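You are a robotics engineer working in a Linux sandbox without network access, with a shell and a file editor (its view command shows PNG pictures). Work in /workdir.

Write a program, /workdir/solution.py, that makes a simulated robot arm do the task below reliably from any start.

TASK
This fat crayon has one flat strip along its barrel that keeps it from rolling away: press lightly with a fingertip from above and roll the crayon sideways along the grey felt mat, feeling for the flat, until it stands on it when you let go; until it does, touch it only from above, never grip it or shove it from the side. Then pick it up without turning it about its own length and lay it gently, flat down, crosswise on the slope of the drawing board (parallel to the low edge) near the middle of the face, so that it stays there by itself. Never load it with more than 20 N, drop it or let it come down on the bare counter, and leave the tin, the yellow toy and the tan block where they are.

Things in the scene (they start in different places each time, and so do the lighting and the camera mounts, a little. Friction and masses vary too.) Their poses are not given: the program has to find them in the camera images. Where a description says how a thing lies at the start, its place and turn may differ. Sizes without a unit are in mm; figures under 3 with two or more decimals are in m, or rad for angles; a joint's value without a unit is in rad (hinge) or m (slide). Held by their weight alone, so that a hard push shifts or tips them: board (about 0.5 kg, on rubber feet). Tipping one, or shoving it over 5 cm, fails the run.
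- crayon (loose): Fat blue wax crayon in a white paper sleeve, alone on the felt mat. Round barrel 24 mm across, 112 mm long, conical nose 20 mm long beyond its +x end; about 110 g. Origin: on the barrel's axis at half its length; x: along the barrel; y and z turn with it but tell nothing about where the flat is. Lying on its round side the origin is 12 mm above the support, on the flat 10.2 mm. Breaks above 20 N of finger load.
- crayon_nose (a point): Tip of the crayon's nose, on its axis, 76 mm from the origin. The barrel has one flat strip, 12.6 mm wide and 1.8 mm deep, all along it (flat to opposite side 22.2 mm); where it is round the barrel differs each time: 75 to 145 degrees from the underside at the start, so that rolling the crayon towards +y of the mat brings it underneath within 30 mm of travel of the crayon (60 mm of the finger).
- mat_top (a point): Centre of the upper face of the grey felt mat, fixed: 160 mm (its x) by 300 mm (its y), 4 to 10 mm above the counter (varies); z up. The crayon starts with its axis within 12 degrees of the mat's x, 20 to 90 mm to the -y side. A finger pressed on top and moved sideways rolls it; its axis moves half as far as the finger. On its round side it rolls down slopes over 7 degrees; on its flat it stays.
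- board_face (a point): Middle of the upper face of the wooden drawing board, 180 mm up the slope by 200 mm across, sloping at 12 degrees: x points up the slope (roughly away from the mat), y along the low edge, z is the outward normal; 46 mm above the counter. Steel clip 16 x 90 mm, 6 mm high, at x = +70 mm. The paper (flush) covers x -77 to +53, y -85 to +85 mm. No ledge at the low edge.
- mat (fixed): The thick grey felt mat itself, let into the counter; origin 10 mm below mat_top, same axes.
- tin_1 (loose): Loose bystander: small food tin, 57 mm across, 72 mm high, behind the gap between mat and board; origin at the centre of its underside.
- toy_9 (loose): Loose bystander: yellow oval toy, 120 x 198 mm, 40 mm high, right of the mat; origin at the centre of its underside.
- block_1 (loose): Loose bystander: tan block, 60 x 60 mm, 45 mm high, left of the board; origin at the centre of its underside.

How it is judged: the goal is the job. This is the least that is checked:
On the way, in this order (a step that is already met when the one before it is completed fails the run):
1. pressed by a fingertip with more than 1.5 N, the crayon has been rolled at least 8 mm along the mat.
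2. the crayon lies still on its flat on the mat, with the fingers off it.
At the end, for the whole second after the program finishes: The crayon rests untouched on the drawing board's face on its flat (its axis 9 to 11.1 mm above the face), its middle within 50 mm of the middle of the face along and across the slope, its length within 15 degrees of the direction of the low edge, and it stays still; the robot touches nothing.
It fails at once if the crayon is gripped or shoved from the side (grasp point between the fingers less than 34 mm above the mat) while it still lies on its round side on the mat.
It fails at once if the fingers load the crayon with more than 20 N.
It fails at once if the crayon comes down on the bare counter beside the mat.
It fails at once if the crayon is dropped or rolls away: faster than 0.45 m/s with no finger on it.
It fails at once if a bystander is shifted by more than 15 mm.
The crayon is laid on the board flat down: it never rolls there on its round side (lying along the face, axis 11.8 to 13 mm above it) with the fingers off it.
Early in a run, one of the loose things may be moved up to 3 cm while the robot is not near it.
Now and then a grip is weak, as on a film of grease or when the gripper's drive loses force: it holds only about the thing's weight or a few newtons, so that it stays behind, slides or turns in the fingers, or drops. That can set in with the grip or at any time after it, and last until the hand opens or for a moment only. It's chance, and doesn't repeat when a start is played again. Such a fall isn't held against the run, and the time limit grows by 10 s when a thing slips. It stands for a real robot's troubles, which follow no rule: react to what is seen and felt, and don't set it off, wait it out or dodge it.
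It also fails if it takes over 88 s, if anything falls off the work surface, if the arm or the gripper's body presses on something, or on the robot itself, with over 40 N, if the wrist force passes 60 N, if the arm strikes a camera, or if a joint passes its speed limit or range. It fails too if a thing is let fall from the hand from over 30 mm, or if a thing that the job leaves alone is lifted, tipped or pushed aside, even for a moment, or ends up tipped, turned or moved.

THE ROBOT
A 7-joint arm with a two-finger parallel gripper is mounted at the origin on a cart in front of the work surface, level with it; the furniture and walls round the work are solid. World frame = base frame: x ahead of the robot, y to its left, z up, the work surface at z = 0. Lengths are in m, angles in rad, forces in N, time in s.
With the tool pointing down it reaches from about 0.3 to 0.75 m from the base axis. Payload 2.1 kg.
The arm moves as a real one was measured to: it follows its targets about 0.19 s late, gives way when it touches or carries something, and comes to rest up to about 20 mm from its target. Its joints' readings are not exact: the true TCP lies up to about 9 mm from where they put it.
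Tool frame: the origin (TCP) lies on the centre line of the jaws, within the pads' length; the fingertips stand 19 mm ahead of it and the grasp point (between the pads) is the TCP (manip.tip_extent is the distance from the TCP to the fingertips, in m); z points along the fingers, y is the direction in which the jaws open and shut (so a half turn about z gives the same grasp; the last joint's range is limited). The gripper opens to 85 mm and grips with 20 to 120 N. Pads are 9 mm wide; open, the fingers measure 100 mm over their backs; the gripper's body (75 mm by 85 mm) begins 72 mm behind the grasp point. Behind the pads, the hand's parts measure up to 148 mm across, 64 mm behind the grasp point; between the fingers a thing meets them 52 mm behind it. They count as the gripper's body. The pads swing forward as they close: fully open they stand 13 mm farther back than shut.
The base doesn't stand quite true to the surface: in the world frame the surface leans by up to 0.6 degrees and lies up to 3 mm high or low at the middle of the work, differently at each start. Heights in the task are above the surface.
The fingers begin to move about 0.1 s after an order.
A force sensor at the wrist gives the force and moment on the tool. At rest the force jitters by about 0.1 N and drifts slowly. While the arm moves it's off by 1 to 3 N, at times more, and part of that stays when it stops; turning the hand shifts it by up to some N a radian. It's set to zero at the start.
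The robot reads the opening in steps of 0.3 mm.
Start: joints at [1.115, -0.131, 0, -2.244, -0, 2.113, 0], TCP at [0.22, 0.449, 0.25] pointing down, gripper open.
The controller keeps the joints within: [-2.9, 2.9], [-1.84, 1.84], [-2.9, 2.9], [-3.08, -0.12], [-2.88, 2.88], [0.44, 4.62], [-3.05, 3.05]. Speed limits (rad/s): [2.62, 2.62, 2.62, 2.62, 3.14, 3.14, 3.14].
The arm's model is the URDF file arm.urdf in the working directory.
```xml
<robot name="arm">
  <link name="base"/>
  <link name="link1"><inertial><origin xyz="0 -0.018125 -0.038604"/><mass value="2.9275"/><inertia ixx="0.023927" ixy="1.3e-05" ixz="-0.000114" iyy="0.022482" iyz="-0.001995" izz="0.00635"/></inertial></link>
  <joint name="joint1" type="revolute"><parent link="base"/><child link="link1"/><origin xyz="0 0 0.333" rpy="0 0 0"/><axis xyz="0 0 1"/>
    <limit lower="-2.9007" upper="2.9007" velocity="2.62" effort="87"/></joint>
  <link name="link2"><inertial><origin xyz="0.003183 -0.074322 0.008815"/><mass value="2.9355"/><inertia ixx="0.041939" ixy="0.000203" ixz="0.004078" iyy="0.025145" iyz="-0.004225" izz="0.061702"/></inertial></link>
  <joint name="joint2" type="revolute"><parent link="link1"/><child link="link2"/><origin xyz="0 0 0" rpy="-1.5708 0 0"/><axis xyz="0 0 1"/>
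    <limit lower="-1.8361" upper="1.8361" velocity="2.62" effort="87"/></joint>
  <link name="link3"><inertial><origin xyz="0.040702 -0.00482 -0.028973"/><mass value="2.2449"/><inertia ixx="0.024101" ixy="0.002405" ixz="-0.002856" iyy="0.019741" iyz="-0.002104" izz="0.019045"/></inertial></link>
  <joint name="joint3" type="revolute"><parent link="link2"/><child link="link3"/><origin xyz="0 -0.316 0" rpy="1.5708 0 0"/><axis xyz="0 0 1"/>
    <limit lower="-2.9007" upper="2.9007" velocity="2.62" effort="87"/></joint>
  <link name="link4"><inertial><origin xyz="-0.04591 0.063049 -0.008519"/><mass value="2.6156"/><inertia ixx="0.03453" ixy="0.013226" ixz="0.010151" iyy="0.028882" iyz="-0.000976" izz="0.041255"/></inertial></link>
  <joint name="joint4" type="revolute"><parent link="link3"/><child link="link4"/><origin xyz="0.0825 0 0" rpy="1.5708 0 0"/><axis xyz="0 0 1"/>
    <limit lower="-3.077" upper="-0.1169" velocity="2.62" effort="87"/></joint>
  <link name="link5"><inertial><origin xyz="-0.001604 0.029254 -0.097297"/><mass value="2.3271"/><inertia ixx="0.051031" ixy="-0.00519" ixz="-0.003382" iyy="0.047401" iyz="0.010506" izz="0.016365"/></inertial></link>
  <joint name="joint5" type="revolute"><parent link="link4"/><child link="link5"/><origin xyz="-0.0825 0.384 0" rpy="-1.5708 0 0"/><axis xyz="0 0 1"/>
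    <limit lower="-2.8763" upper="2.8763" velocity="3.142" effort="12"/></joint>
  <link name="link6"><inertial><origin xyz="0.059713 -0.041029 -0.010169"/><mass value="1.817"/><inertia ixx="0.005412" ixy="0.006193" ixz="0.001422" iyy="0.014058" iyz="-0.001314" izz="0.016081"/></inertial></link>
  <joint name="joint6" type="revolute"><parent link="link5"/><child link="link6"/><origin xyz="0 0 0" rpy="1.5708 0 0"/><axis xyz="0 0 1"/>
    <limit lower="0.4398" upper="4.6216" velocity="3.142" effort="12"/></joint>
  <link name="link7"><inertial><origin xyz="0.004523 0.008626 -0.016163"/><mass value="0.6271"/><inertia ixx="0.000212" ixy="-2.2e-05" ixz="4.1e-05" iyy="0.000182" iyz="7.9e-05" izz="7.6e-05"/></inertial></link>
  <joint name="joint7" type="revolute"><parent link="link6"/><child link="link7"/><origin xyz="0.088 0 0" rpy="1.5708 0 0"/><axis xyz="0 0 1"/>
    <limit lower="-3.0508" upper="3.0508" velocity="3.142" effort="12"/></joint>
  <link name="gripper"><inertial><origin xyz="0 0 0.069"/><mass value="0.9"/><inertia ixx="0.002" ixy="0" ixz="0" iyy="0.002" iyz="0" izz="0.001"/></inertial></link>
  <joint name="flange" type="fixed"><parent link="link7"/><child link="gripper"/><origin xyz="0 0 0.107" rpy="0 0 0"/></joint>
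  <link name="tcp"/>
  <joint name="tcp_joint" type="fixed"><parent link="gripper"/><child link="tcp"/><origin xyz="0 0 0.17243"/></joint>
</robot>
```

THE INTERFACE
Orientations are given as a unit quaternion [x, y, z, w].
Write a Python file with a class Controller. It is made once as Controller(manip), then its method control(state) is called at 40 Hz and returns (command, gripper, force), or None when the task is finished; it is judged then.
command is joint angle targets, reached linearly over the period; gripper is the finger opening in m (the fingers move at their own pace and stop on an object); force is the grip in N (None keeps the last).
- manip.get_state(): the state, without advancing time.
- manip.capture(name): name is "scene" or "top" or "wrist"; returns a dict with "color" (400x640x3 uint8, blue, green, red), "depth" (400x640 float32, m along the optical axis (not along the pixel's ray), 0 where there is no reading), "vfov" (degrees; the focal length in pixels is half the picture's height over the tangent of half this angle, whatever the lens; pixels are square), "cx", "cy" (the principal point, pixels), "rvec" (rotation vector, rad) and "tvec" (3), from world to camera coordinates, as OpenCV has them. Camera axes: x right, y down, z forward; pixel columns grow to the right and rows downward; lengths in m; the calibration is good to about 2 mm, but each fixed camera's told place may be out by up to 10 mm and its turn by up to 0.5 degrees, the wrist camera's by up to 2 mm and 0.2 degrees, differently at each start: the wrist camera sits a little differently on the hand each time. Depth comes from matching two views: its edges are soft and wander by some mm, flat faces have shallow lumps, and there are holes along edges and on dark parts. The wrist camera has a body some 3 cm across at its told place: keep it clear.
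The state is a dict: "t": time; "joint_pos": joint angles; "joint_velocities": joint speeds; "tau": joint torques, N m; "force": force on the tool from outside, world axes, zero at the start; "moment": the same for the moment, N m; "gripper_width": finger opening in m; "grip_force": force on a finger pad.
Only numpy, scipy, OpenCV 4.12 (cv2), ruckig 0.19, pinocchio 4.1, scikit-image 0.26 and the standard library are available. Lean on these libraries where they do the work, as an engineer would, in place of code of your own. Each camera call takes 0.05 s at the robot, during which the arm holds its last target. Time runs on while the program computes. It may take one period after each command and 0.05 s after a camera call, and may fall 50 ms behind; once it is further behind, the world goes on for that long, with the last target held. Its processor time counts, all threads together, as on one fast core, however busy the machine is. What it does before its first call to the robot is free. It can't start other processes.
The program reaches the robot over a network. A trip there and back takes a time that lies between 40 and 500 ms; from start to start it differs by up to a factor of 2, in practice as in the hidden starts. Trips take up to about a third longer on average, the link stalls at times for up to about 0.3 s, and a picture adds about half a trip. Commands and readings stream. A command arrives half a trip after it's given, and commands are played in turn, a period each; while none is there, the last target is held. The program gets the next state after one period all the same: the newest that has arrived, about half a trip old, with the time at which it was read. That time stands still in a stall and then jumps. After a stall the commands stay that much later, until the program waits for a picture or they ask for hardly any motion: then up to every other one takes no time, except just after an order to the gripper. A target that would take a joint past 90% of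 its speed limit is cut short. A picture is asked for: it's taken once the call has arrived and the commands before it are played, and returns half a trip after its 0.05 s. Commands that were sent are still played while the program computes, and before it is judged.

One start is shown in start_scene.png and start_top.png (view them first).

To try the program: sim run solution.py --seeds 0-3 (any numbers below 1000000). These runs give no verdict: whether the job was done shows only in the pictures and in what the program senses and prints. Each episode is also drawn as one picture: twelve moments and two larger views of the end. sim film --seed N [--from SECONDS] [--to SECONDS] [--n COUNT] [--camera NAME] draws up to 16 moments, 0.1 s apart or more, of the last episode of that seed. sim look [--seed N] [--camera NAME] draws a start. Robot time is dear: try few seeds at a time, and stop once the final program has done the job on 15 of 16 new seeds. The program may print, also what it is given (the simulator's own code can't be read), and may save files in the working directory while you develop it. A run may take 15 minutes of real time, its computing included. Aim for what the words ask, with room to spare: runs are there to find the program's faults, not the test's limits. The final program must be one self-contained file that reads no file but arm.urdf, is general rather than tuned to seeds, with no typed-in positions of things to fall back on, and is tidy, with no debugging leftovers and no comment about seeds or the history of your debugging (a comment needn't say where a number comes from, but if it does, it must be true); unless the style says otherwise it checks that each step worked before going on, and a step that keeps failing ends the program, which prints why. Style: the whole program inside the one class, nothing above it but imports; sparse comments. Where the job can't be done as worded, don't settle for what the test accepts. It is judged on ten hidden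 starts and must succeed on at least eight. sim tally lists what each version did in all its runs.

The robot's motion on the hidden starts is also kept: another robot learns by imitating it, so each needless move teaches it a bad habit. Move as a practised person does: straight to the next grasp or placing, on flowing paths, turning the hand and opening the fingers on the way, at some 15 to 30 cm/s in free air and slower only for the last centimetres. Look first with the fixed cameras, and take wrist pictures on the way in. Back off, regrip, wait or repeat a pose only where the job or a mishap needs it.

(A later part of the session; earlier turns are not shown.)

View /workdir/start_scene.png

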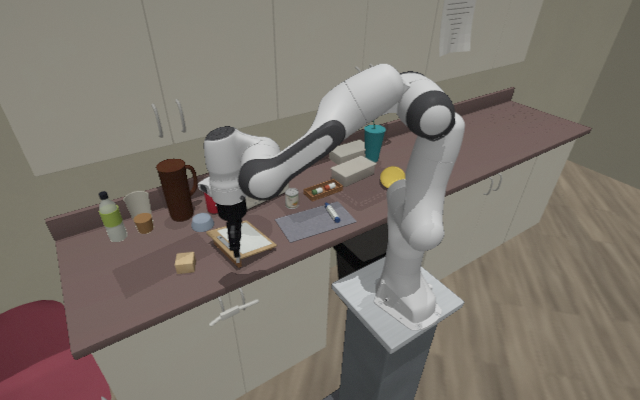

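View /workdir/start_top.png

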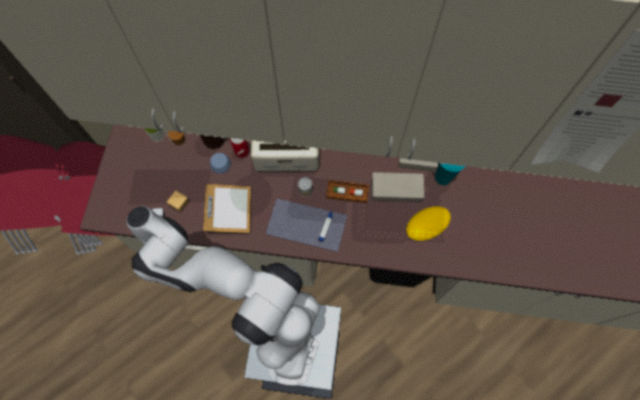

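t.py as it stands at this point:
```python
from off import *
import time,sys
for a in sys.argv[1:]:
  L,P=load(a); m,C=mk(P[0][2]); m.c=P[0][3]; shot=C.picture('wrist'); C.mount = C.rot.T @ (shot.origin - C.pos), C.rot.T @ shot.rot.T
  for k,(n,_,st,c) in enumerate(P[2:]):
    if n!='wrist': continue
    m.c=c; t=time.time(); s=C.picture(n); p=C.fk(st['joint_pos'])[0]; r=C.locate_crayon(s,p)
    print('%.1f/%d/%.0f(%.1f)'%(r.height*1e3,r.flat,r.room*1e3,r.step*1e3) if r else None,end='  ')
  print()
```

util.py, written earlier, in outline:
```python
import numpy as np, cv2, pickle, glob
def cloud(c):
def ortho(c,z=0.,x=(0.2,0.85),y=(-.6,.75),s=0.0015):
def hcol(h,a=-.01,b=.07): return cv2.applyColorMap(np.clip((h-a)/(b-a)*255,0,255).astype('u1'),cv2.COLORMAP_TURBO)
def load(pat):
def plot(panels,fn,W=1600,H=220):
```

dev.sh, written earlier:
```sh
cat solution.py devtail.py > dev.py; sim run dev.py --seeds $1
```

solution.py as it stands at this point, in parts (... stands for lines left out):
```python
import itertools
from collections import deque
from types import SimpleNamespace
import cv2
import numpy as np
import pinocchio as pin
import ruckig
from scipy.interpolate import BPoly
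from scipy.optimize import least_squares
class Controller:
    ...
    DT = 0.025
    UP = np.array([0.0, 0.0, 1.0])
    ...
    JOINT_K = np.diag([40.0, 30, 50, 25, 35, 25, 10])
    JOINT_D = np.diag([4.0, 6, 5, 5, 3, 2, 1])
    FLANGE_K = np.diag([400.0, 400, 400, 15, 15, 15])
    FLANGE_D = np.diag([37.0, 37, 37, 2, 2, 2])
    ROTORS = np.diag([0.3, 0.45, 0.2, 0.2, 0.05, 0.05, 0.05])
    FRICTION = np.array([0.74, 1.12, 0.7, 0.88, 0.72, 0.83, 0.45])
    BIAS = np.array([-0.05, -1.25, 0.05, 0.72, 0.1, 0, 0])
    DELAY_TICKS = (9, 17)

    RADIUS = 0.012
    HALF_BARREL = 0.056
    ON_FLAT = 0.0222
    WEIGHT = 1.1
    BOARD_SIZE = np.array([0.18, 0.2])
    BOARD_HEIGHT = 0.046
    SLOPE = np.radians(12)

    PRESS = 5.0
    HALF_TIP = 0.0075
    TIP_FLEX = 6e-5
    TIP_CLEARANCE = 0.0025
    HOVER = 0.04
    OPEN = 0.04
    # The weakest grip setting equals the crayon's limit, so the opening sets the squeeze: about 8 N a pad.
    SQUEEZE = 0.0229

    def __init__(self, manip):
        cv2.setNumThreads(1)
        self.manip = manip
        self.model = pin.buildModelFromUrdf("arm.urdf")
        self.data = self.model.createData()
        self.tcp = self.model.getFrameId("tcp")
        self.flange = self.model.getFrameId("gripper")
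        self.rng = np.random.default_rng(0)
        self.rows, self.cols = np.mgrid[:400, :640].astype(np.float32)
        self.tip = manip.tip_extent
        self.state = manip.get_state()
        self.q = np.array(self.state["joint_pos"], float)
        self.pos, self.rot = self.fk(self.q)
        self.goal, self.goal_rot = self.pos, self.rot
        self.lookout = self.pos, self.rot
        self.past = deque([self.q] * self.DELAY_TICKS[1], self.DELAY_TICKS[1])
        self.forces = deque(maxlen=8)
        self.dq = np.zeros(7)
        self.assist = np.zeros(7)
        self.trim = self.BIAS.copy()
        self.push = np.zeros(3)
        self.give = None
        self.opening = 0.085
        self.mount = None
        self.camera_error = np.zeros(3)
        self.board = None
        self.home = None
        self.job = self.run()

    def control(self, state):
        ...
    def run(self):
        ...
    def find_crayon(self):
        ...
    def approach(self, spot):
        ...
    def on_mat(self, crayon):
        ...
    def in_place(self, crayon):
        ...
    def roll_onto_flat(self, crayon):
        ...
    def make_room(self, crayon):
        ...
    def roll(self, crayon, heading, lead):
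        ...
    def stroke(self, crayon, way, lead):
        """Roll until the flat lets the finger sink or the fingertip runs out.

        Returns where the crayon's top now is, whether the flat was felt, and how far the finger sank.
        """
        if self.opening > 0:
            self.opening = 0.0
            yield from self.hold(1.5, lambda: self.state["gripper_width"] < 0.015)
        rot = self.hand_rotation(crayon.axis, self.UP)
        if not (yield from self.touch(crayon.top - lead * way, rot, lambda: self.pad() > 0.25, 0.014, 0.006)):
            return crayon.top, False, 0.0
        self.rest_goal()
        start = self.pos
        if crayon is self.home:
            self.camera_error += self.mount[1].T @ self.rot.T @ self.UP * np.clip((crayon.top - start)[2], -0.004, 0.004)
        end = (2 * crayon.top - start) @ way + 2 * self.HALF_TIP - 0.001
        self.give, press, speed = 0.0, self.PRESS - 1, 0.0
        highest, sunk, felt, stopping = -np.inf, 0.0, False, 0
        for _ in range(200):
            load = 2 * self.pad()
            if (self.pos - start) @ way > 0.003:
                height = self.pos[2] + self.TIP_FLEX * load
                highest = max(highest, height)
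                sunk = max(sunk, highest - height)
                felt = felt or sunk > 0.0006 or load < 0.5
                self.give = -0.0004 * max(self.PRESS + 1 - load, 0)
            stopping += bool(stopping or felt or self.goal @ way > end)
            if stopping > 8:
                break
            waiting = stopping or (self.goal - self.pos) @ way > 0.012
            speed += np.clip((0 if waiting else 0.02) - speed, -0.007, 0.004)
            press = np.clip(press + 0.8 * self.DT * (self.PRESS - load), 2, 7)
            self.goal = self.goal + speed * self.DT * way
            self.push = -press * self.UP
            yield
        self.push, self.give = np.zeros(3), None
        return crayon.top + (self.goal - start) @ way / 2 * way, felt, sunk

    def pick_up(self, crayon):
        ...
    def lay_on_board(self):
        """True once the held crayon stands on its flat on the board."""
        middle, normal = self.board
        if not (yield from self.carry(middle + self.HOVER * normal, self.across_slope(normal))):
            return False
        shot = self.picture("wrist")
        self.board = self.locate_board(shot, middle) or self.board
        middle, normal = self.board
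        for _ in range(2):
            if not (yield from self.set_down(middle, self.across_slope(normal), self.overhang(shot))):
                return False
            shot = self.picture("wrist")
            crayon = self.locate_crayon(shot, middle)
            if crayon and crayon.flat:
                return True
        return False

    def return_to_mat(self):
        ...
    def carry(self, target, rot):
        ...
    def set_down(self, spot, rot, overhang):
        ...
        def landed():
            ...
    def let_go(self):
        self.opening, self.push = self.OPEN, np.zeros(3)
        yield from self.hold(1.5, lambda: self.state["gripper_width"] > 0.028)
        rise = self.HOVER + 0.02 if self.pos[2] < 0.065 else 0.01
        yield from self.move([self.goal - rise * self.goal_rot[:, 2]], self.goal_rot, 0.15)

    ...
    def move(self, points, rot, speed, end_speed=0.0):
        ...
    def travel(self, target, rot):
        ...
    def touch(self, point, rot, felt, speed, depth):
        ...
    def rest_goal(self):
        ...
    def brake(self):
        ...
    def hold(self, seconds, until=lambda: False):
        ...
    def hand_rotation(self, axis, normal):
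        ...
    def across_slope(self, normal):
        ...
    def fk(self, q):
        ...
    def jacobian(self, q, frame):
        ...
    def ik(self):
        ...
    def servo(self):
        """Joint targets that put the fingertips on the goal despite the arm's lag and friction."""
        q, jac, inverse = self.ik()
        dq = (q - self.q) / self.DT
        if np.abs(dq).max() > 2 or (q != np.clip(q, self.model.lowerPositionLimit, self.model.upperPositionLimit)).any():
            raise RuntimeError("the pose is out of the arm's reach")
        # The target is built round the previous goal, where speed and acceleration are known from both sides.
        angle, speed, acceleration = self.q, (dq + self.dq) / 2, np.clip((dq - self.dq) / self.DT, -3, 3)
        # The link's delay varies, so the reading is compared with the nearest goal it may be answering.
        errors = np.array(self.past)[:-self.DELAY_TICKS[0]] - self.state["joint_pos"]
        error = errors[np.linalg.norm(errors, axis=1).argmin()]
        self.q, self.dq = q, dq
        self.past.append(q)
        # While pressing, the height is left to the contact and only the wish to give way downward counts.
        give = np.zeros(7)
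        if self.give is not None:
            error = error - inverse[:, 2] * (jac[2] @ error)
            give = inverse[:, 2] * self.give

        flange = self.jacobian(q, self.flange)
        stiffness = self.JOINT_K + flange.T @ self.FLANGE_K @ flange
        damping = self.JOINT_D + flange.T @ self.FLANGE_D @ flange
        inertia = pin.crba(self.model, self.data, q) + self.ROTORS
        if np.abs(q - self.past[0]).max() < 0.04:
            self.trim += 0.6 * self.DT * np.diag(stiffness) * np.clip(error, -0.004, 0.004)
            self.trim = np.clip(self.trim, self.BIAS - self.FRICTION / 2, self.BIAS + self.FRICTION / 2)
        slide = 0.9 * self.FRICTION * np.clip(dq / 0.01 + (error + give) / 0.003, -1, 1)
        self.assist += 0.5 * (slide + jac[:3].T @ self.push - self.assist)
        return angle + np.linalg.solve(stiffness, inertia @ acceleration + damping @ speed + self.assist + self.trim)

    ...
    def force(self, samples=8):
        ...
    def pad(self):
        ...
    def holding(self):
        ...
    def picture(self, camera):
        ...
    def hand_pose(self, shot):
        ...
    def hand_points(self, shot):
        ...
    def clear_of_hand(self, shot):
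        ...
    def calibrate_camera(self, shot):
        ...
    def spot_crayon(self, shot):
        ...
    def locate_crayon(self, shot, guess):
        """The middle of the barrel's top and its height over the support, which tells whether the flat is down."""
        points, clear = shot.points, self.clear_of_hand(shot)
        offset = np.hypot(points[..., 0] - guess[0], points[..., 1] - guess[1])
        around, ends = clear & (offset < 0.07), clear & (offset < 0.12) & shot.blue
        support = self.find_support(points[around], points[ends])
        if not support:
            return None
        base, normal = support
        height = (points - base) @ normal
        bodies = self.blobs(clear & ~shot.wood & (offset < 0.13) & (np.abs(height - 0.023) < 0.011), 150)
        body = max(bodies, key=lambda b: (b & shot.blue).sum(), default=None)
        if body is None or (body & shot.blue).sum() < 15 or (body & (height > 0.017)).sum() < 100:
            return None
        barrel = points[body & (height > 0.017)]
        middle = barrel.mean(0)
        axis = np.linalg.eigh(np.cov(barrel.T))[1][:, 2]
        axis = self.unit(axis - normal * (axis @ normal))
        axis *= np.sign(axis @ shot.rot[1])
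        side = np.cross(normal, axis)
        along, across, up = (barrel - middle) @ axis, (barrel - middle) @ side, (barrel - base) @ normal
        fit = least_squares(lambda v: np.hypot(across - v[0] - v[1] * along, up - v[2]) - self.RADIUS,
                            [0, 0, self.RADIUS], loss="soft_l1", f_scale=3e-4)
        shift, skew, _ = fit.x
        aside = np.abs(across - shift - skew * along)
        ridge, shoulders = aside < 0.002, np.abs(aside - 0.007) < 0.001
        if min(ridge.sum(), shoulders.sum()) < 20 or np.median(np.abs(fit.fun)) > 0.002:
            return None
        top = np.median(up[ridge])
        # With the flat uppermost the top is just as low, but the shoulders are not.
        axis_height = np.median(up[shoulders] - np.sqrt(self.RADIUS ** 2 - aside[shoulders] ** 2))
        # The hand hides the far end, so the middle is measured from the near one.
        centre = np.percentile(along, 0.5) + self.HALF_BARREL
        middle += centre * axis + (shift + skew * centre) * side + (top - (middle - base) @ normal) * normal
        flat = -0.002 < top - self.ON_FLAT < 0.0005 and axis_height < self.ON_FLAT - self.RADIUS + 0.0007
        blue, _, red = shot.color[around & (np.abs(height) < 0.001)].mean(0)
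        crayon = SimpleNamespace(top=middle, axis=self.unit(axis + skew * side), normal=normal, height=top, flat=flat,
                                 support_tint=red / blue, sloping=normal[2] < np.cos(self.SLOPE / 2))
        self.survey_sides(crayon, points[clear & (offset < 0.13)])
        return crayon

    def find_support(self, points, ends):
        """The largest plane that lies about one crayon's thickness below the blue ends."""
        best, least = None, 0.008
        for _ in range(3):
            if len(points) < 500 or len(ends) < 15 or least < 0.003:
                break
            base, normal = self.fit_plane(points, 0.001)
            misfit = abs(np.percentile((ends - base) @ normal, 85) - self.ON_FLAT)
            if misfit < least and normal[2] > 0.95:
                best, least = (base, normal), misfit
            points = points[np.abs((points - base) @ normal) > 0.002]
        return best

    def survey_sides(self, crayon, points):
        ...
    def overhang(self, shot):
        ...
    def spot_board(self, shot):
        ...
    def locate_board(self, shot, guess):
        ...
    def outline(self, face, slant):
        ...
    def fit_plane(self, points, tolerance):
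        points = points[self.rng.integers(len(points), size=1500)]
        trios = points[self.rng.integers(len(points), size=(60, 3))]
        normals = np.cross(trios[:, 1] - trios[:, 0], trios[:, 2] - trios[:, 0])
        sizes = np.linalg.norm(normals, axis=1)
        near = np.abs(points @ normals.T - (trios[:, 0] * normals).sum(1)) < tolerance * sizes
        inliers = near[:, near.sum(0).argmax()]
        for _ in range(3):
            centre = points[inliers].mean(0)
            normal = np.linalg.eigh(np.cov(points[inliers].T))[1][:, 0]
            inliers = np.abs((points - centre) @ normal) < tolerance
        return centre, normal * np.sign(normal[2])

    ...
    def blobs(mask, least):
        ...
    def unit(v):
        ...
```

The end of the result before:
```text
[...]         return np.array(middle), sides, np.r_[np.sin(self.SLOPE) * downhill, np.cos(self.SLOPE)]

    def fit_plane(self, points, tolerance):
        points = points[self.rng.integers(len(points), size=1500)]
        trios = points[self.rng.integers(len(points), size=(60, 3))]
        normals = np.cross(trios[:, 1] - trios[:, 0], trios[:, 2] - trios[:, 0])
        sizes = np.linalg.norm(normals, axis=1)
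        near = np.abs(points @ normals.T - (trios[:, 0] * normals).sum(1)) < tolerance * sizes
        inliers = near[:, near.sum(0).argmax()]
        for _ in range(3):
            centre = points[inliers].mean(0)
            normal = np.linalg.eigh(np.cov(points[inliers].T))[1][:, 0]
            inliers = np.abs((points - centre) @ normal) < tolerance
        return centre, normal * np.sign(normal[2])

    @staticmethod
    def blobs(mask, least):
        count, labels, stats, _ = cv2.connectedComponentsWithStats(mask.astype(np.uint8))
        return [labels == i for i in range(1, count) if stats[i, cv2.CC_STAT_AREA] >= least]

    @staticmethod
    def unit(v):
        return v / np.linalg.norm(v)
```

```bash
cd /workdir; python3 - <<'E'
s=open('/workdir/solution.py').read()
def rep(a,b):
    global s
    assert s.count(a)==1,(a,s.count(a)); s=s.replace(a,b)
rep("least < 0.003:","least < 0.0018:")
rep("flat = -0.002 < top","flat = -0.0013 < top")
rep("rise = self.HOVER + 0.02 if self.pos[2] < 0.065 else 0.01","rise = np.clip(0.12 - self.pos[2], 0.01, 0.06)")
rep("""        self.board = self.locate_board(shot, middle) or self.board
        middle, normal = self.board
""","""        board = self.locate_board(shot, middle) or self.locate_board(self.picture("wrist"), middle)
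        if not board:
            print("The board is not below the hand.")
            return False
        self.board = middle, normal = board
""")
rep("""            self.camera_error += self.mount[1].T @ self.rot.T @ self.UP * np.clip((crayon.top - start)[2], -0.004, 0.004)
""","""            seen_too_high = np.clip((crayon.top - start)[2], -0.004, 0.004)
            self.camera_error += seen_too_high * (self.rot @ self.mount[1])[2]
""")
rep("""        if np.abs(dq).max() > 2 or (q != np.clip(q, self.model.lowerPositionLimit, self.model.upperPositionLimit)).any():
""","""        in_range = (self.model.lowerPositionLimit < q) & (q < self.model.upperPositionLimit)
        if np.abs(dq).max() > 2 or not in_range.all():
""")
rep("""        self.give = None
        self.opening = 0.085
        self.mount = None
""","""        self.give = None
        self.opening = 0.085
        self.mount = None  # the wrist camera's told place and turn on the hand
""")
rep("        self.home = None\n","        self.home = None  # the crayon as first measured on the mat\n")
rep("    TIP_FLEX = 6e-5\n","    TIP_FLEX = 6e-5  # m/N\n")
rep("    DELAY_TICKS = (9, 17)\n","    DELAY_TICKS = (9, 17)  # shortest and longest from a goal to its reading\n")
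rep("about 8 N a pad","about 7 N a pad")
open('/workdir/solution.py','w').write(s)
E
sed -i "s/m.c=P\[0\]\[3\]/m.c=[p for p in P if p[0]=='wrist'][0][3]/" t.py;  python3 t.py 1228 1229 1425 1431 1637 1780 1782 1784 1936 1937 1940 1941; sim run solution.py --seeds 100-103
```

```text
23.8/0/123(0.0)  22.1/1/inf(0.0)  22.0/1/inf(0.0)  None  None  
23.8/0/inf(0.0)  22.0/1/inf(0.0)  
23.8/0/inf(0.0)  22.0/1/inf(0.0)  None  21.5/1/inf(0.0)  21.4/1/inf(0.0)  None  22.0/1/inf(0.0)  None  21.5/1/inf(0.0)  21.5/1/inf(0.0)  
23.8/0/inf(0.0)  22.0/1/inf(0.0)  None  21.5/1/inf(0.0)  21.4/1/inf(0.0)  None  21.9/1/inf(0.0)  None  21.4/1/inf(0.0)  21.4/1/inf(0.0)  None  22.0/1/inf(0.0)  None  21.5/1/inf(0.0)  21.5/1/inf(0.0)  
23.7/0/inf(0.0)  23.7/0/inf(0.0)  21.9/1/inf(0.0)  None  21.5/1/inf(0.0)  21.5/1/inf(0.0)  
23.7/0/inf(0.0)  22.0/1/inf(0.0)  None  23.6/0/inf(0.0)  23.7/0/inf(0.0)  21.9/1/inf(0.0)  None  21.5/1/inf(0.0)  21.5/1/inf(0.0)  
23.6/0/inf(0.0)  23.7/0/inf(0.0)  22.0/1/inf(0.0)  None  23.5/0/16(7.0)  23.5/0/16(7.0)  23.2/0/16(7.0)  
23.6/0/inf(0.0)  23.7/0/inf(0.0)  21.9/1/inf(0.0)  22.2/1/58(0.0)  23.7/0/79(0.0)  23.5/0/80(0.0)  23.6/0/80(0.0)  23.6/0/80(0.0)  23.6/0/80(0.0)  
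23.6/0/inf(0.0)  23.7/0/inf(0.0)  22.0/1/inf(0.0)  21.8/1/17(7.0)  23.7/0/22(7.0)  23.7/0/34(0.0)  None  23.5/0/inf(0.0)  22.0/1/inf(0.0)  None  21.4/1/inf(0.0)  21.4/1/inf(0.0)  
23.6/0/inf(0.0)  23.7/0/inf(0.0)  21.9/1/inf(0.0)  None  23.5/0/16(7.0)  23.5/0/16(7.0)  22.5/0/24(7.0)  22.3/1/35(0.0)  None  23.2/0/inf(0.0)  23.1/0/inf(0.0)  None  23.5/0/inf(0.0)  22.0/0/inf(0.0)  23.7/0/inf(0.0)  23.7/0/inf(0.0)  21.9/1/inf(0.0)  None  21.4/1/inf(0.0)  21.4/1/inf(0.0)  
23.7/0/inf(0.0)  23.6/0/inf(0.0)  21.9/1/inf(0.0)  None  20.4/0/40(1.2)  None  22.0/0/inf(0.0)  23.7/0/inf(0.0)  23.7/0/inf(0.0)  21.9/1/inf(0.0)  None  21.3/1/inf(0.0)  21.4/1/inf(0.0)  
23.7/0/inf(0.0)  23.7/0/inf(0.0)  21.9/1/inf(0.0)  None  23.7/0/inf(7.0)  None  23.6/0/inf(0.0)  21.9/1/inf(0.0)  None  21.5/1/inf(0.0)  21.4/1/inf(0.0)  
seed 100: ran (21.55 s)
  peaks (forces smoothed over 0.04 s; joint_speed as a share of its limit): {'wrist_N': 6.26, 'joint_speed': 0.3}
  printed:
    Stroke: flat not felt, the crayon stands 23.8 mm high.
    Stroke: flat felt, the crayon stands 21.9 mm high.
    The crayon rests on its flat on the board.
seed 101: ran (21.4 s)
  peaks (forces smoothed over 0.04 s; joint_speed as a share of its limit): {'wrist_N': 5.88, 'joint_speed': 0.29}
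  printed:
    Stroke: flat not felt, the crayon stands 23.8 mm high.
    Stroke: flat not felt, the crayon stands 22.1 mm high.
    The crayon rests on its flat on the board.
seed 102: ran (21.27 s)
  peaks (forces smoothed over 0.04 s; joint_speed as a share of its limit): {'wrist_N': 6.06, 'joint_speed': 0.28}
  printed:
    Stroke: flat not felt, the crayon stands 23.7 mm high.
    Stroke: flat felt, the crayon stands 22.0 mm high.
    The crayon rests on its flat on the board.
seed 103: ran (21.42 s)
  peaks (forces smoothed over 0.04 s; joint_speed as a share of its limit): {'wrist_N': 5.17, 'joint_speed': 0.26}
  printed:
    Stroke: flat not felt, the crayon stands 23.6 mm high.
    Stroke: flat felt, the crayon stands 22.0 mm high.
    The crayon rests on its flat on the board.
seed 100 drawn, picture: /workdir/pics/film_28_100.png
seed 101 drawn, picture: /workdir/pics/film_28_101.png
seed 102 drawn, picture: /workdir/pics/film_28_102.png
seed 103 drawn, picture: /workdir/pics/film_28_103.png
4 run
```

```bash
cd /workdir; cat > t2.py <<'E'
import sys, numpy as np, util, pickle
from util import load
src=open('solution.py').read()
class M:
    tip_extent=.019
    def get_state(s): return s.st
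    def capture(s,n): return dict(s.c)
for tol,N in (('0.001',60),('0.001',200),('0.0006',200)):
  g={}; exec(src.replace('self.fit_plane(points, 0.001)',f'self.fit_plane(points, {tol})').replace('size=(60, 3)',f'size=({N}, 3)'),g); print(tol,N)
  for a,ks in (('1940',(0,2,4,12)),('1937',(4,5,6,7)),('1782',(6,)),('1941',(4,))):
    L,P=load(a); m=M(); m.st=P[0][2]; C=g['Controller'](m); m.c=P[0][3]; shot=C.picture('wrist'); C.mount = C.rot.T @ (shot.origin - C.pos), C.rot.T @ shot.rot.T
    W=[p for p in P[2:] if p[0]=='wrist']
    for k in ks:
      m.c=W[k][3]; s=C.picture('wrist'); p=C.fk(W[k][2]['joint_pos'])[0]; R=[C.locate_crayon(s,p) for _ in range(12)]; h=[r.height*1e3 for r in R if r]
      print(' %s.%d %.1f-%.1f f%d'%(a,k,min(h),max(h),sum(r.flat for r in R if r)),end='')
  print()
E
python3 t2.py
```

View /workdir/pics/film_28_101.png

```text
0.001 60
 1940.0 23.6-23.8 f0 1940.2 21.8-21.9 f12 1940.4 20.3-24.1 f0 1940.12 21.4-21.5 f12 1937.4 23.4-23.6 f0 1937.5 23.6-23.9 f0 1937.6 22.5-22.5 f0 1937.7 23.5-23.8 f0 1782.6 23.2-23.5 f0 1941.4 23.4-23.9 f0
0.001 200
 1940.0 23.7-23.7 f0 1940.2 21.8-21.9 f12 1940.4 23.4-23.7 f0 1940.12 21.4-21.5 f12 1937.4 23.3-23.7 f0 1937.5 23.6-23.8 f0 1937.6 22.5-22.6 f0 1937.7 23.7-23.8 f0 1782.6 23.3-23.6 f0 1941.4 23.6-23.8 f0
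0.0006 200
 1940.0 23.6-23.8 f0 1940.2 21.8-22.0 f12 1940.4 23.3-23.8 f0 1940.12 21.3-21.5 f12 1937.4 23.2-23.8 f0 1937.5 23.5-23.9 f0 1937.6 22.1-22.8 f2 1937.7 23.6-23.9 f0 1782.6 23.3-23.6 f0 1941.4 23.2-24.0 f0
```

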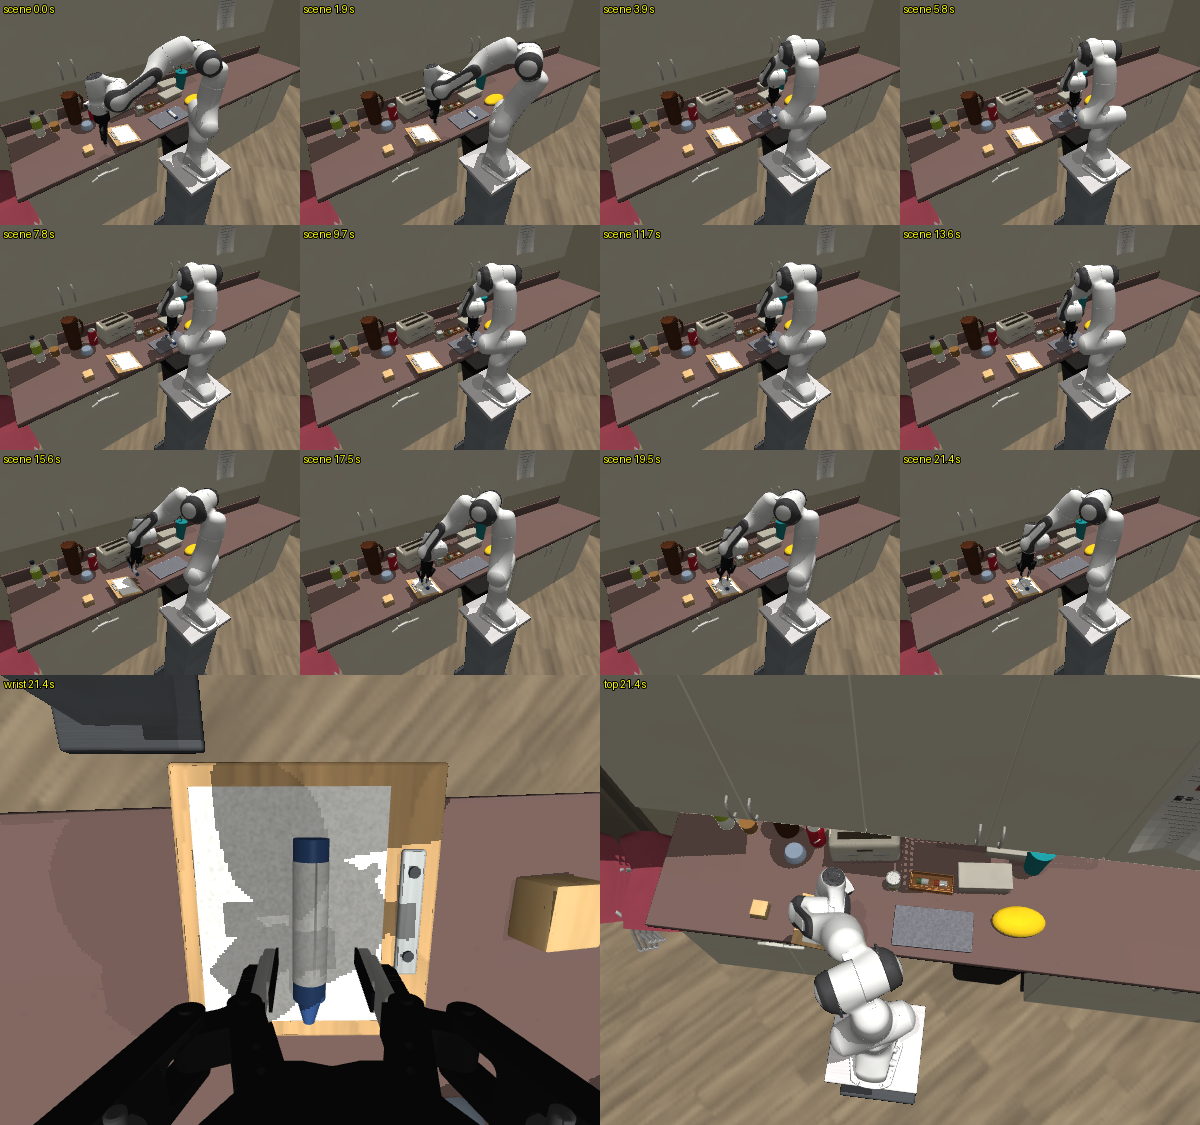

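```bash
cd /workdir; sed -i 's/size=(60, 3)/size=(200, 3)/' solution.py; sim run solution.py --seeds 200-203; sim run solution.py --seeds 204-207
```

```text
seed 200: ran (17.52 s)
  peaks (forces smoothed over 0.04 s; joint_speed as a share of its limit): {'wrist_N': 5.22, 'joint_speed': 0.29}
  printed:
    Stroke: flat felt, the crayon stands 22.0 mm high.
    The crayon rests on its flat on the board.
seed 201: ran (22.68 s)
  peaks (forces smoothed over 0.04 s; joint_speed as a share of its limit): {'wrist_N': 5.62, 'joint_speed': 0.28}
  printed:
    Stroke: flat not felt, the crayon stands 23.7 mm high.
    Stroke: flat felt, the crayon stands 21.9 mm high.
    The crayon rests on its flat on the board.
seed 202: ran (17.81 s)
  peaks (forces smoothed over 0.04 s; joint_speed as a share of its limit): {'wrist_N': 4.79, 'joint_speed': 0.3}
  printed:
    Stroke: flat not felt, the crayon stands 22.0 mm high.
    The crayon rests on its flat on the board.
seed 203: ran (22.44 s)
  peaks (forces smoothed over 0.04 s; joint_speed as a share of its limit): {'wrist_N': 6.92, 'joint_speed': 0.27}
  printed:
    Stroke: flat not felt, the crayon stands 23.8 mm high.
    Stroke: flat felt, the crayon stands 22.0 mm high.
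    The crayon rests on its flat on the board.
seed 200 drawn, picture: /workdir/pics/film_32_200.png
seed 201 drawn, picture: /workdir/pics/film_32_201.png
seed 202 drawn, picture: /workdir/pics/film_32_202.png
seed 203 drawn, picture: /workdir/pics/film_32_203.png
4 run
seed 204: ran (22.08 s)
  peaks (forces smoothed over 0.04 s; joint_speed as a share of its limit): {'wrist_N': 9.76, 'joint_speed': 0.28}
  printed:
    Stroke: flat not felt, the crayon stands 23.8 mm high.
    Stroke: flat not felt, the crayon stands 22.0 mm high.
    The crayon rests on its flat on the board.
seed 205: ran (21.62 s)
  peaks (forces smoothed over 0.04 s; joint_speed as a share of its limit): {'wrist_N': 5.8, 'joint_speed': 0.32}
  printed:
    Stroke: flat not felt, the crayon stands 23.8 mm high.
    Stroke: flat felt, the crayon stands 22.0 mm high.
    The crayon rests on its flat on the board.
seed 206: ran (21.83 s)
  peaks (forces smoothed over 0.04 s; joint_speed as a share of its limit): {'wrist_N': 5.77, 'joint_speed': 0.29}
  printed:
    Stroke: flat not felt, the crayon stands 23.7 mm high.
    Stroke: flat felt, the crayon stands 22.0 mm high.
    The crayon rests on its flat on the board.
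seed 207: ran (21.05 s)
  peaks (forces smoothed over 0.04 s; joint_speed as a share of its limit): {'wrist_N': 5.66, 'joint_speed': 0.3}
  printed:
    Stroke: flat not felt, the crayon stands 23.7 mm high.
    Stroke: flat felt, the crayon stands 21.9 mm high.
    The crayon rests on its flat on the board.
seed 204 drawn, picture: /workdir/pics/film_36_204.png
seed 205 drawn, picture: /workdir/pics/film_36_205.png
seed 206 drawn, picture: /workdir/pics/film_36_206.png
seed 207 drawn, picture: /workdir/pics/film_36_207.png
4 run
```

```bash
cd /workdir; sim run solution.py --seeds 208-211; sim run solution.py --seeds 212-215; python3 -c "
import cv2,glob,numpy as np
ims=[cv2.resize(cv2.imread(glob.glob(f'pics/film_*_{s}.png')[0])[675:],(900,338)) for s in range(200,216)]
for n,k in (('a',0),('b',8)): cv2.imwrite(n+'.png',np.vstack([np.hstack(ims[i:i+2]) for i in range(k,k+8,2)]))"
```

View /workdir/a.png

View /workdir/b.png

```text
seed 208: ran (18.64 s)
  peaks (forces smoothed over 0.04 s; joint_speed as a share of its limit): {'wrist_N': 5.22, 'joint_speed': 0.27}
  printed:
    Stroke: flat not felt, the crayon stands 22.0 mm high.
    The crayon rests on its flat on the board.
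seed 209: ran (18.3 s)
  peaks (forces smoothed over 0.04 s; joint_speed as a share of its limit): {'wrist_N': 4.93, 'joint_speed': 0.29}
  printed:
    Stroke: flat not felt, the crayon stands 21.9 mm high.
    The crayon rests on its flat on the board.
seed 210: ran (20.82 s)
  peaks (forces smoothed over 0.04 s; joint_speed as a share of its limit): {'wrist_N': 9.79, 'joint_speed': 0.27}
  printed:
    Stroke: flat not felt, the crayon stands 23.7 mm high.
    Stroke: flat felt, the crayon stands 22.0 mm high.
    The crayon rests on its flat on the board.
seed 211: ran (18.27 s)
  peaks (forces smoothed over 0.04 s; joint_speed as a share of its limit): {'wrist_N': 6.63, 'joint_speed': 0.29}
  printed:
    Stroke: flat not felt, the crayon stands 22.0 mm high.
    The crayon rests on its flat on the board.
seed 208 drawn, picture: /workdir/pics/film_40_208.png
seed 209 drawn, picture: /workdir/pics/film_40_209.png
seed 210 drawn, picture: /workdir/pics/film_40_210.png
seed 211 drawn, picture: /workdir/pics/film_40_211.png
4 run
seed 212: ran (18.4 s)
  peaks (forces smoothed over 0.04 s; joint_speed as a share of its limit): {'wrist_N': 4.85, 'joint_speed': 0.3}
  printed:
    Stroke: flat not felt, the crayon stands 22.0 mm high.
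    The crayon rests on its flat on the board.
seed 213: ran (17.92 s)
  peaks (forces smoothed over 0.04 s; joint_speed as a share of its limit): {'wrist_N': 5.48, 'joint_speed': 0.3}
  printed:
    Stroke: flat not felt, the crayon stands 21.9 mm high.
    The crayon rests on its flat on the board.
seed 214: ran (21.29 s)
  peaks (forces smoothed over 0.04 s; joint_speed as a share of its limit): {'wrist_N': 5.76, 'joint_speed': 0.3}
  printed:
    Stroke: flat not felt, the crayon stands 23.6 mm high.
    Stroke: flat felt, the crayon stands 22.0 mm high.
    The crayon rests on its flat on the board.
seed 215: ran (22.13 s)
  peaks (forces smoothed over 0.04 s; joint_speed as a share of its limit): {'wrist_N': 5.71, 'joint_speed': 0.29}
  printed:
    Stroke: flat not felt, the crayon stands 23.8 mm high.
    Stroke: flat felt, the crayon stands 22.0 mm high.
    The crayon rests on its flat on the board.
seed 212 drawn, picture: /workdir/pics/film_44_212.png
seed 213 drawn, picture: /workdir/pics/film_44_213.png
seed 214 drawn, picture: /workdir/pics/film_44_214.png
seed 215 drawn, picture: /workdir/pics/film_44_215.png
4 run
```

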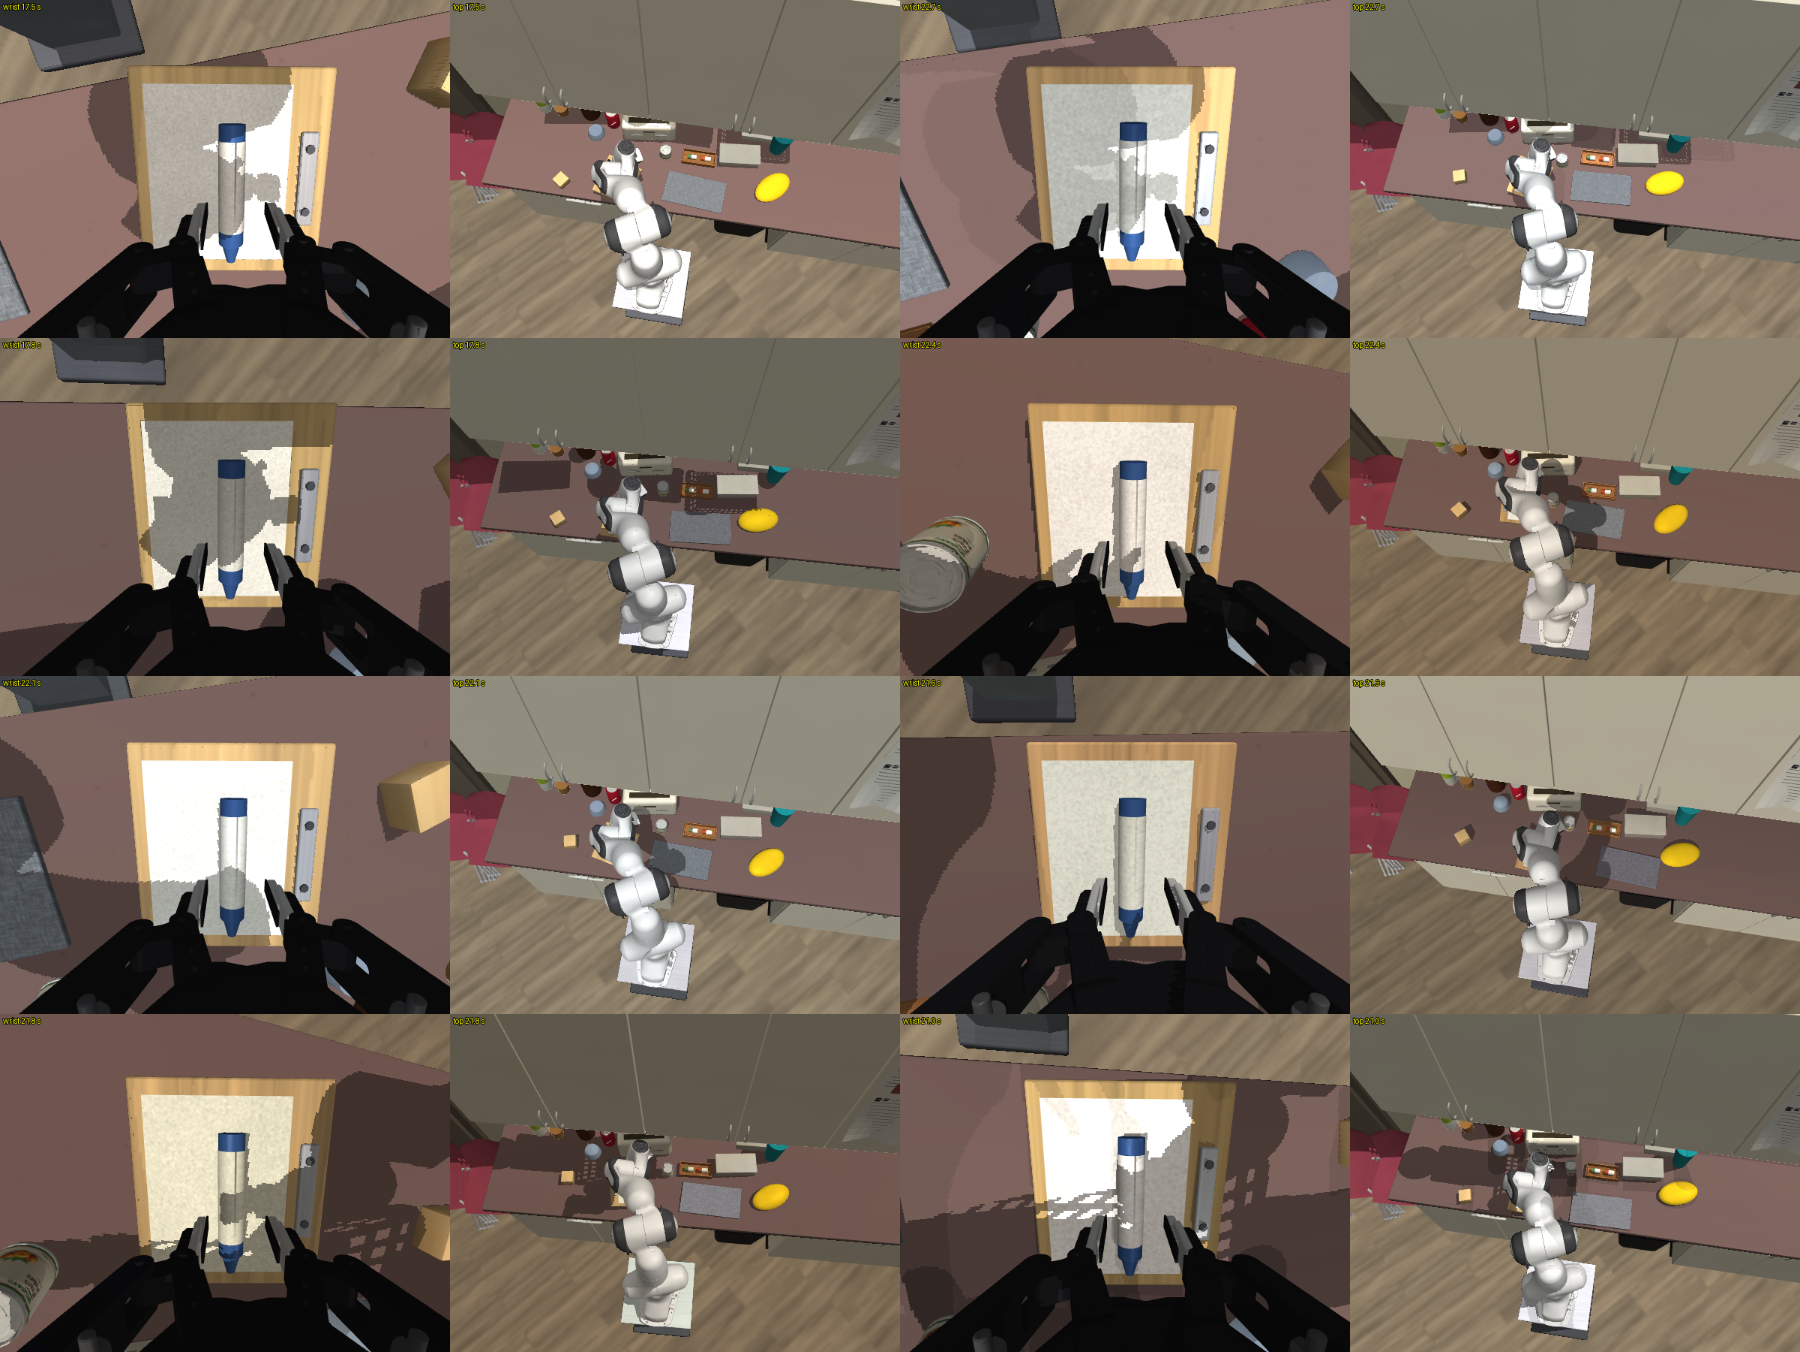

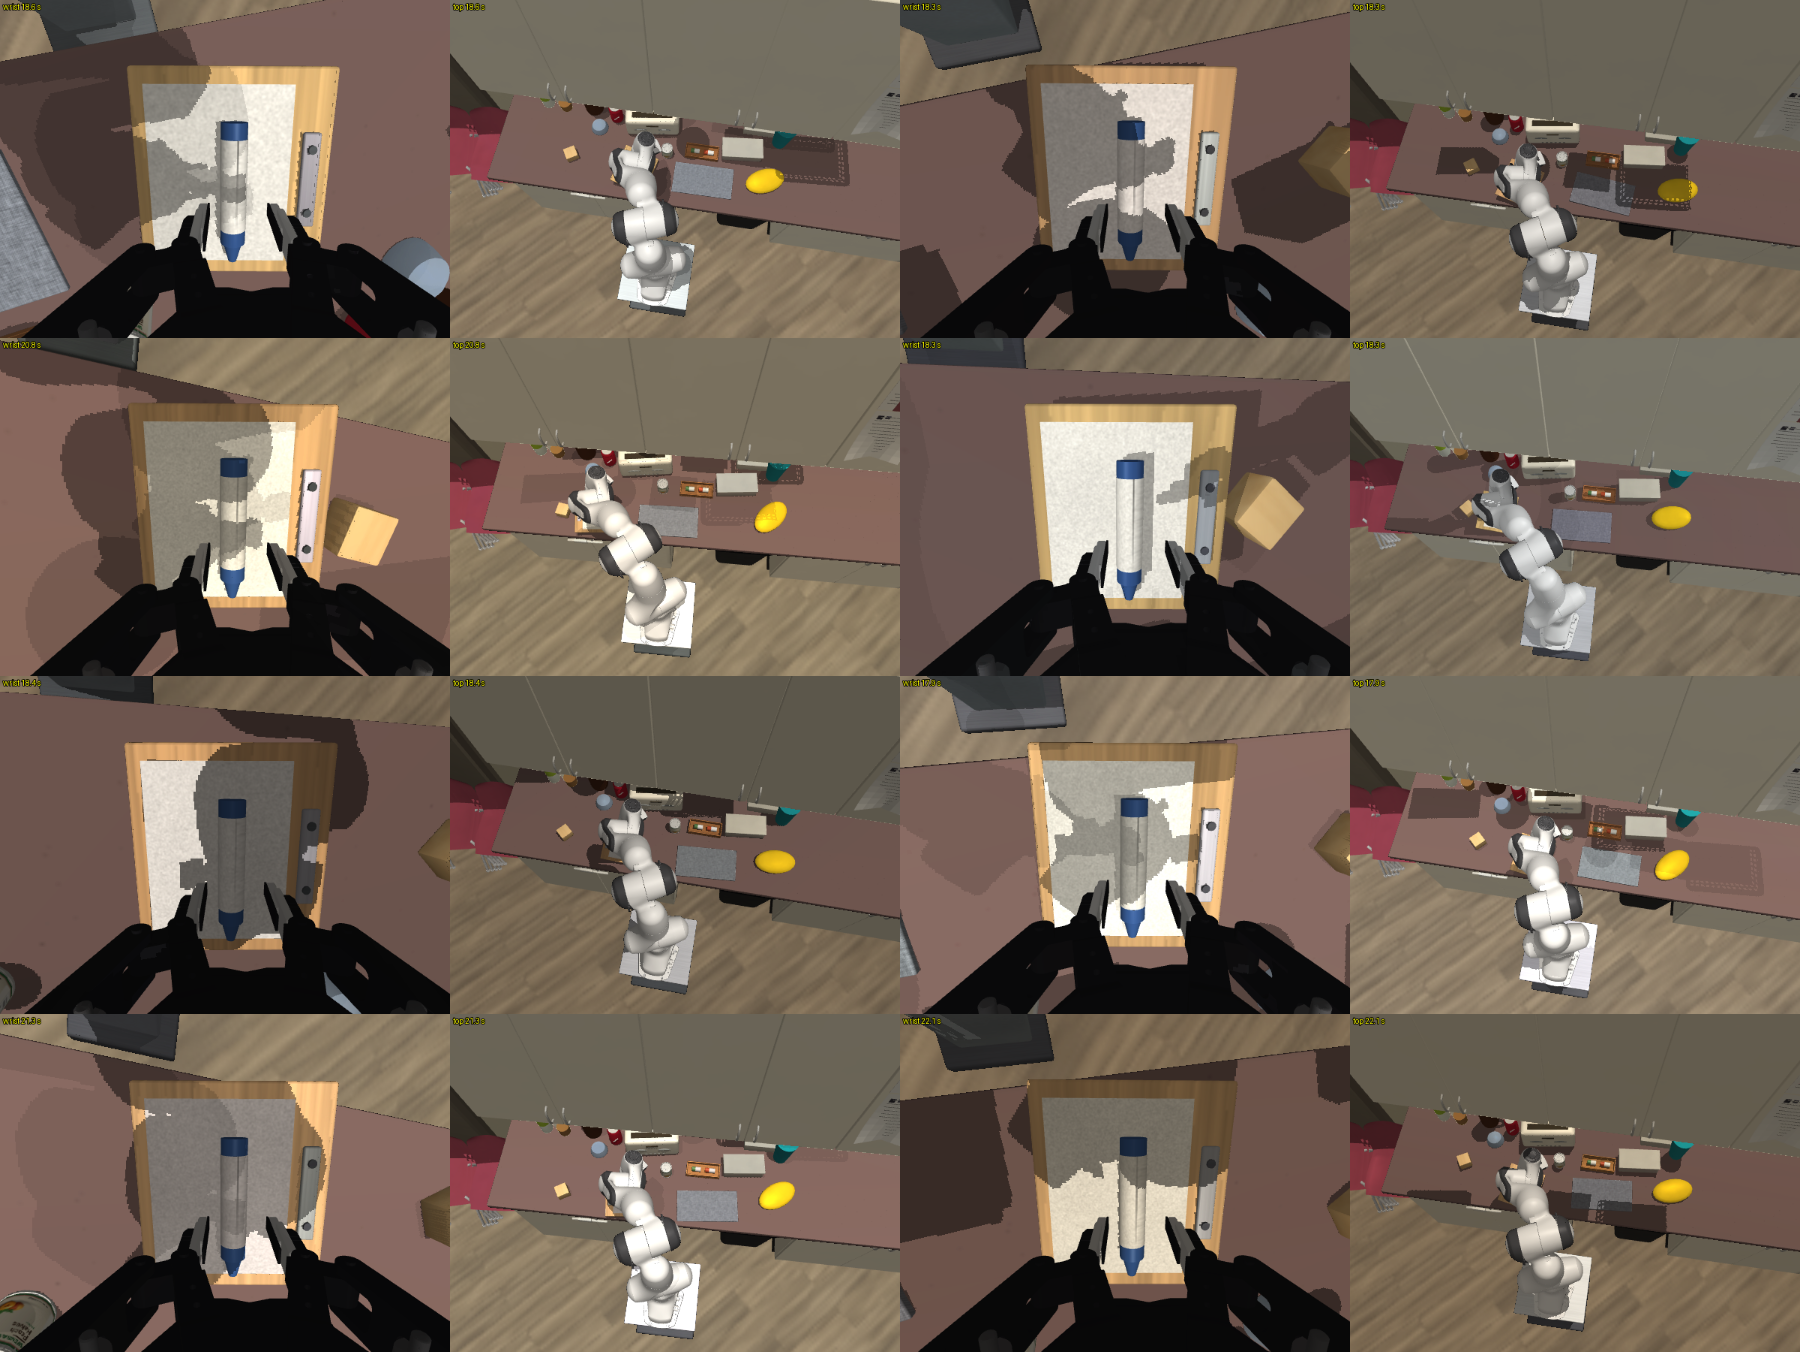

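```bash
cd /workdir; sim tally; mkdir -p dev; mv data probe.py base.py e1*.py id*.py util.py off.py pl*.py pk.py prof.py t.py t2.py dev.py devi.py devtail.py inj.* dev.sh out.txt [a-d].png top.png scene.png dev/; rm -rf __pycache__; ls; python3 -c "import ast;print([type(n).__name__ for n in ast.parse(open('solution.py').read()).body])"; grep -n '#' solution.py
```

```text
version 1, probe.py: 4 runs, on seeds 0-3; peak wrist force 0 N, highest fall 0 mm, largest shift of a thing to be left alone 0 mm
version 2, e1.py: 2 runs, on seeds 0-1; peak wrist force 1 N, highest fall 0 mm, largest shift of a thing to be left alone 0 mm
version 3, dev.py: 2 runs, on seeds 0-1; peak wrist force 7 N, highest fall 0 mm, largest shift of a thing to be left alone 0 mm
version 4, dev.py: 4 runs, on seeds 2-5; peak wrist force 11 N, highest fall 0 mm, largest shift of a thing to be left alone 0 mm
version 5, dev.py: 4 runs, on seeds 6-9; peak wrist force 10 N, highest fall 0 mm, largest shift of a thing to be left alone 0 mm
version 6, devi.py: 4 runs, on seeds 10-13; peak wrist force 10 N, highest fall 80 mm, largest shift of a thing to be left alone 0 mm
version 7, devi.py: 4 runs, on seeds 11-14; peak wrist force 14 N, highest fall 57 mm, largest shift of a thing to be left alone 0 mm
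version 8, solution.py: 4 runs, on seeds 100-103; peak wrist force 6 N, highest fall 0 mm, largest shift of a thing to be left alone 0 mm
version 9, solution.py as it stands: 16 runs, on seeds 200-215; peak wrist force 10 N, highest fall 0 mm, largest shift of a thing to be left alone 0 mm
arm.urdf
dev
pics
solution.py
start_scene.png
start_top.png
['Import', 'ImportFrom', 'ImportFrom', 'Import', 'Import', 'Import', 'Import', 'ImportFrom', 'ImportFrom', 'ClassDef']
22:    # Servo model of the arm, from its joint torque readings.
30:    DELAY_TICKS = (9, 17)  # shortest and longest from a goal to its reading
42:    TIP_FLEX = 6e-5  # m/N
46:    # The weakest grip setting equals the crayon's limit, so the opening sets the squeeze: about 7 N a pad.
72:        self.mount = None  # the wrist camera's told place and turn on the hand
75:        self.home = None  # the crayon as first measured on the mat
91:    # The job
246:        # A fallen crayon may have its flat towards a pad, which makes it narrower.
315:    # Motion
413:        # The target is built round the previous goal, where speed and acceleration are known from both sides.
415:        # The link's delay varies, so the reading is compared with the nearest goal it may be answering.
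420:        # While pressing, the height is left to the contact and only the wish to give way downward counts.
437:    # Touch
448:    # Vision
531:        # With the flat uppermost the top is just as low, but the shoulders are not.
533:        # The hand hides the far end, so the middle is measured from the near one.
```

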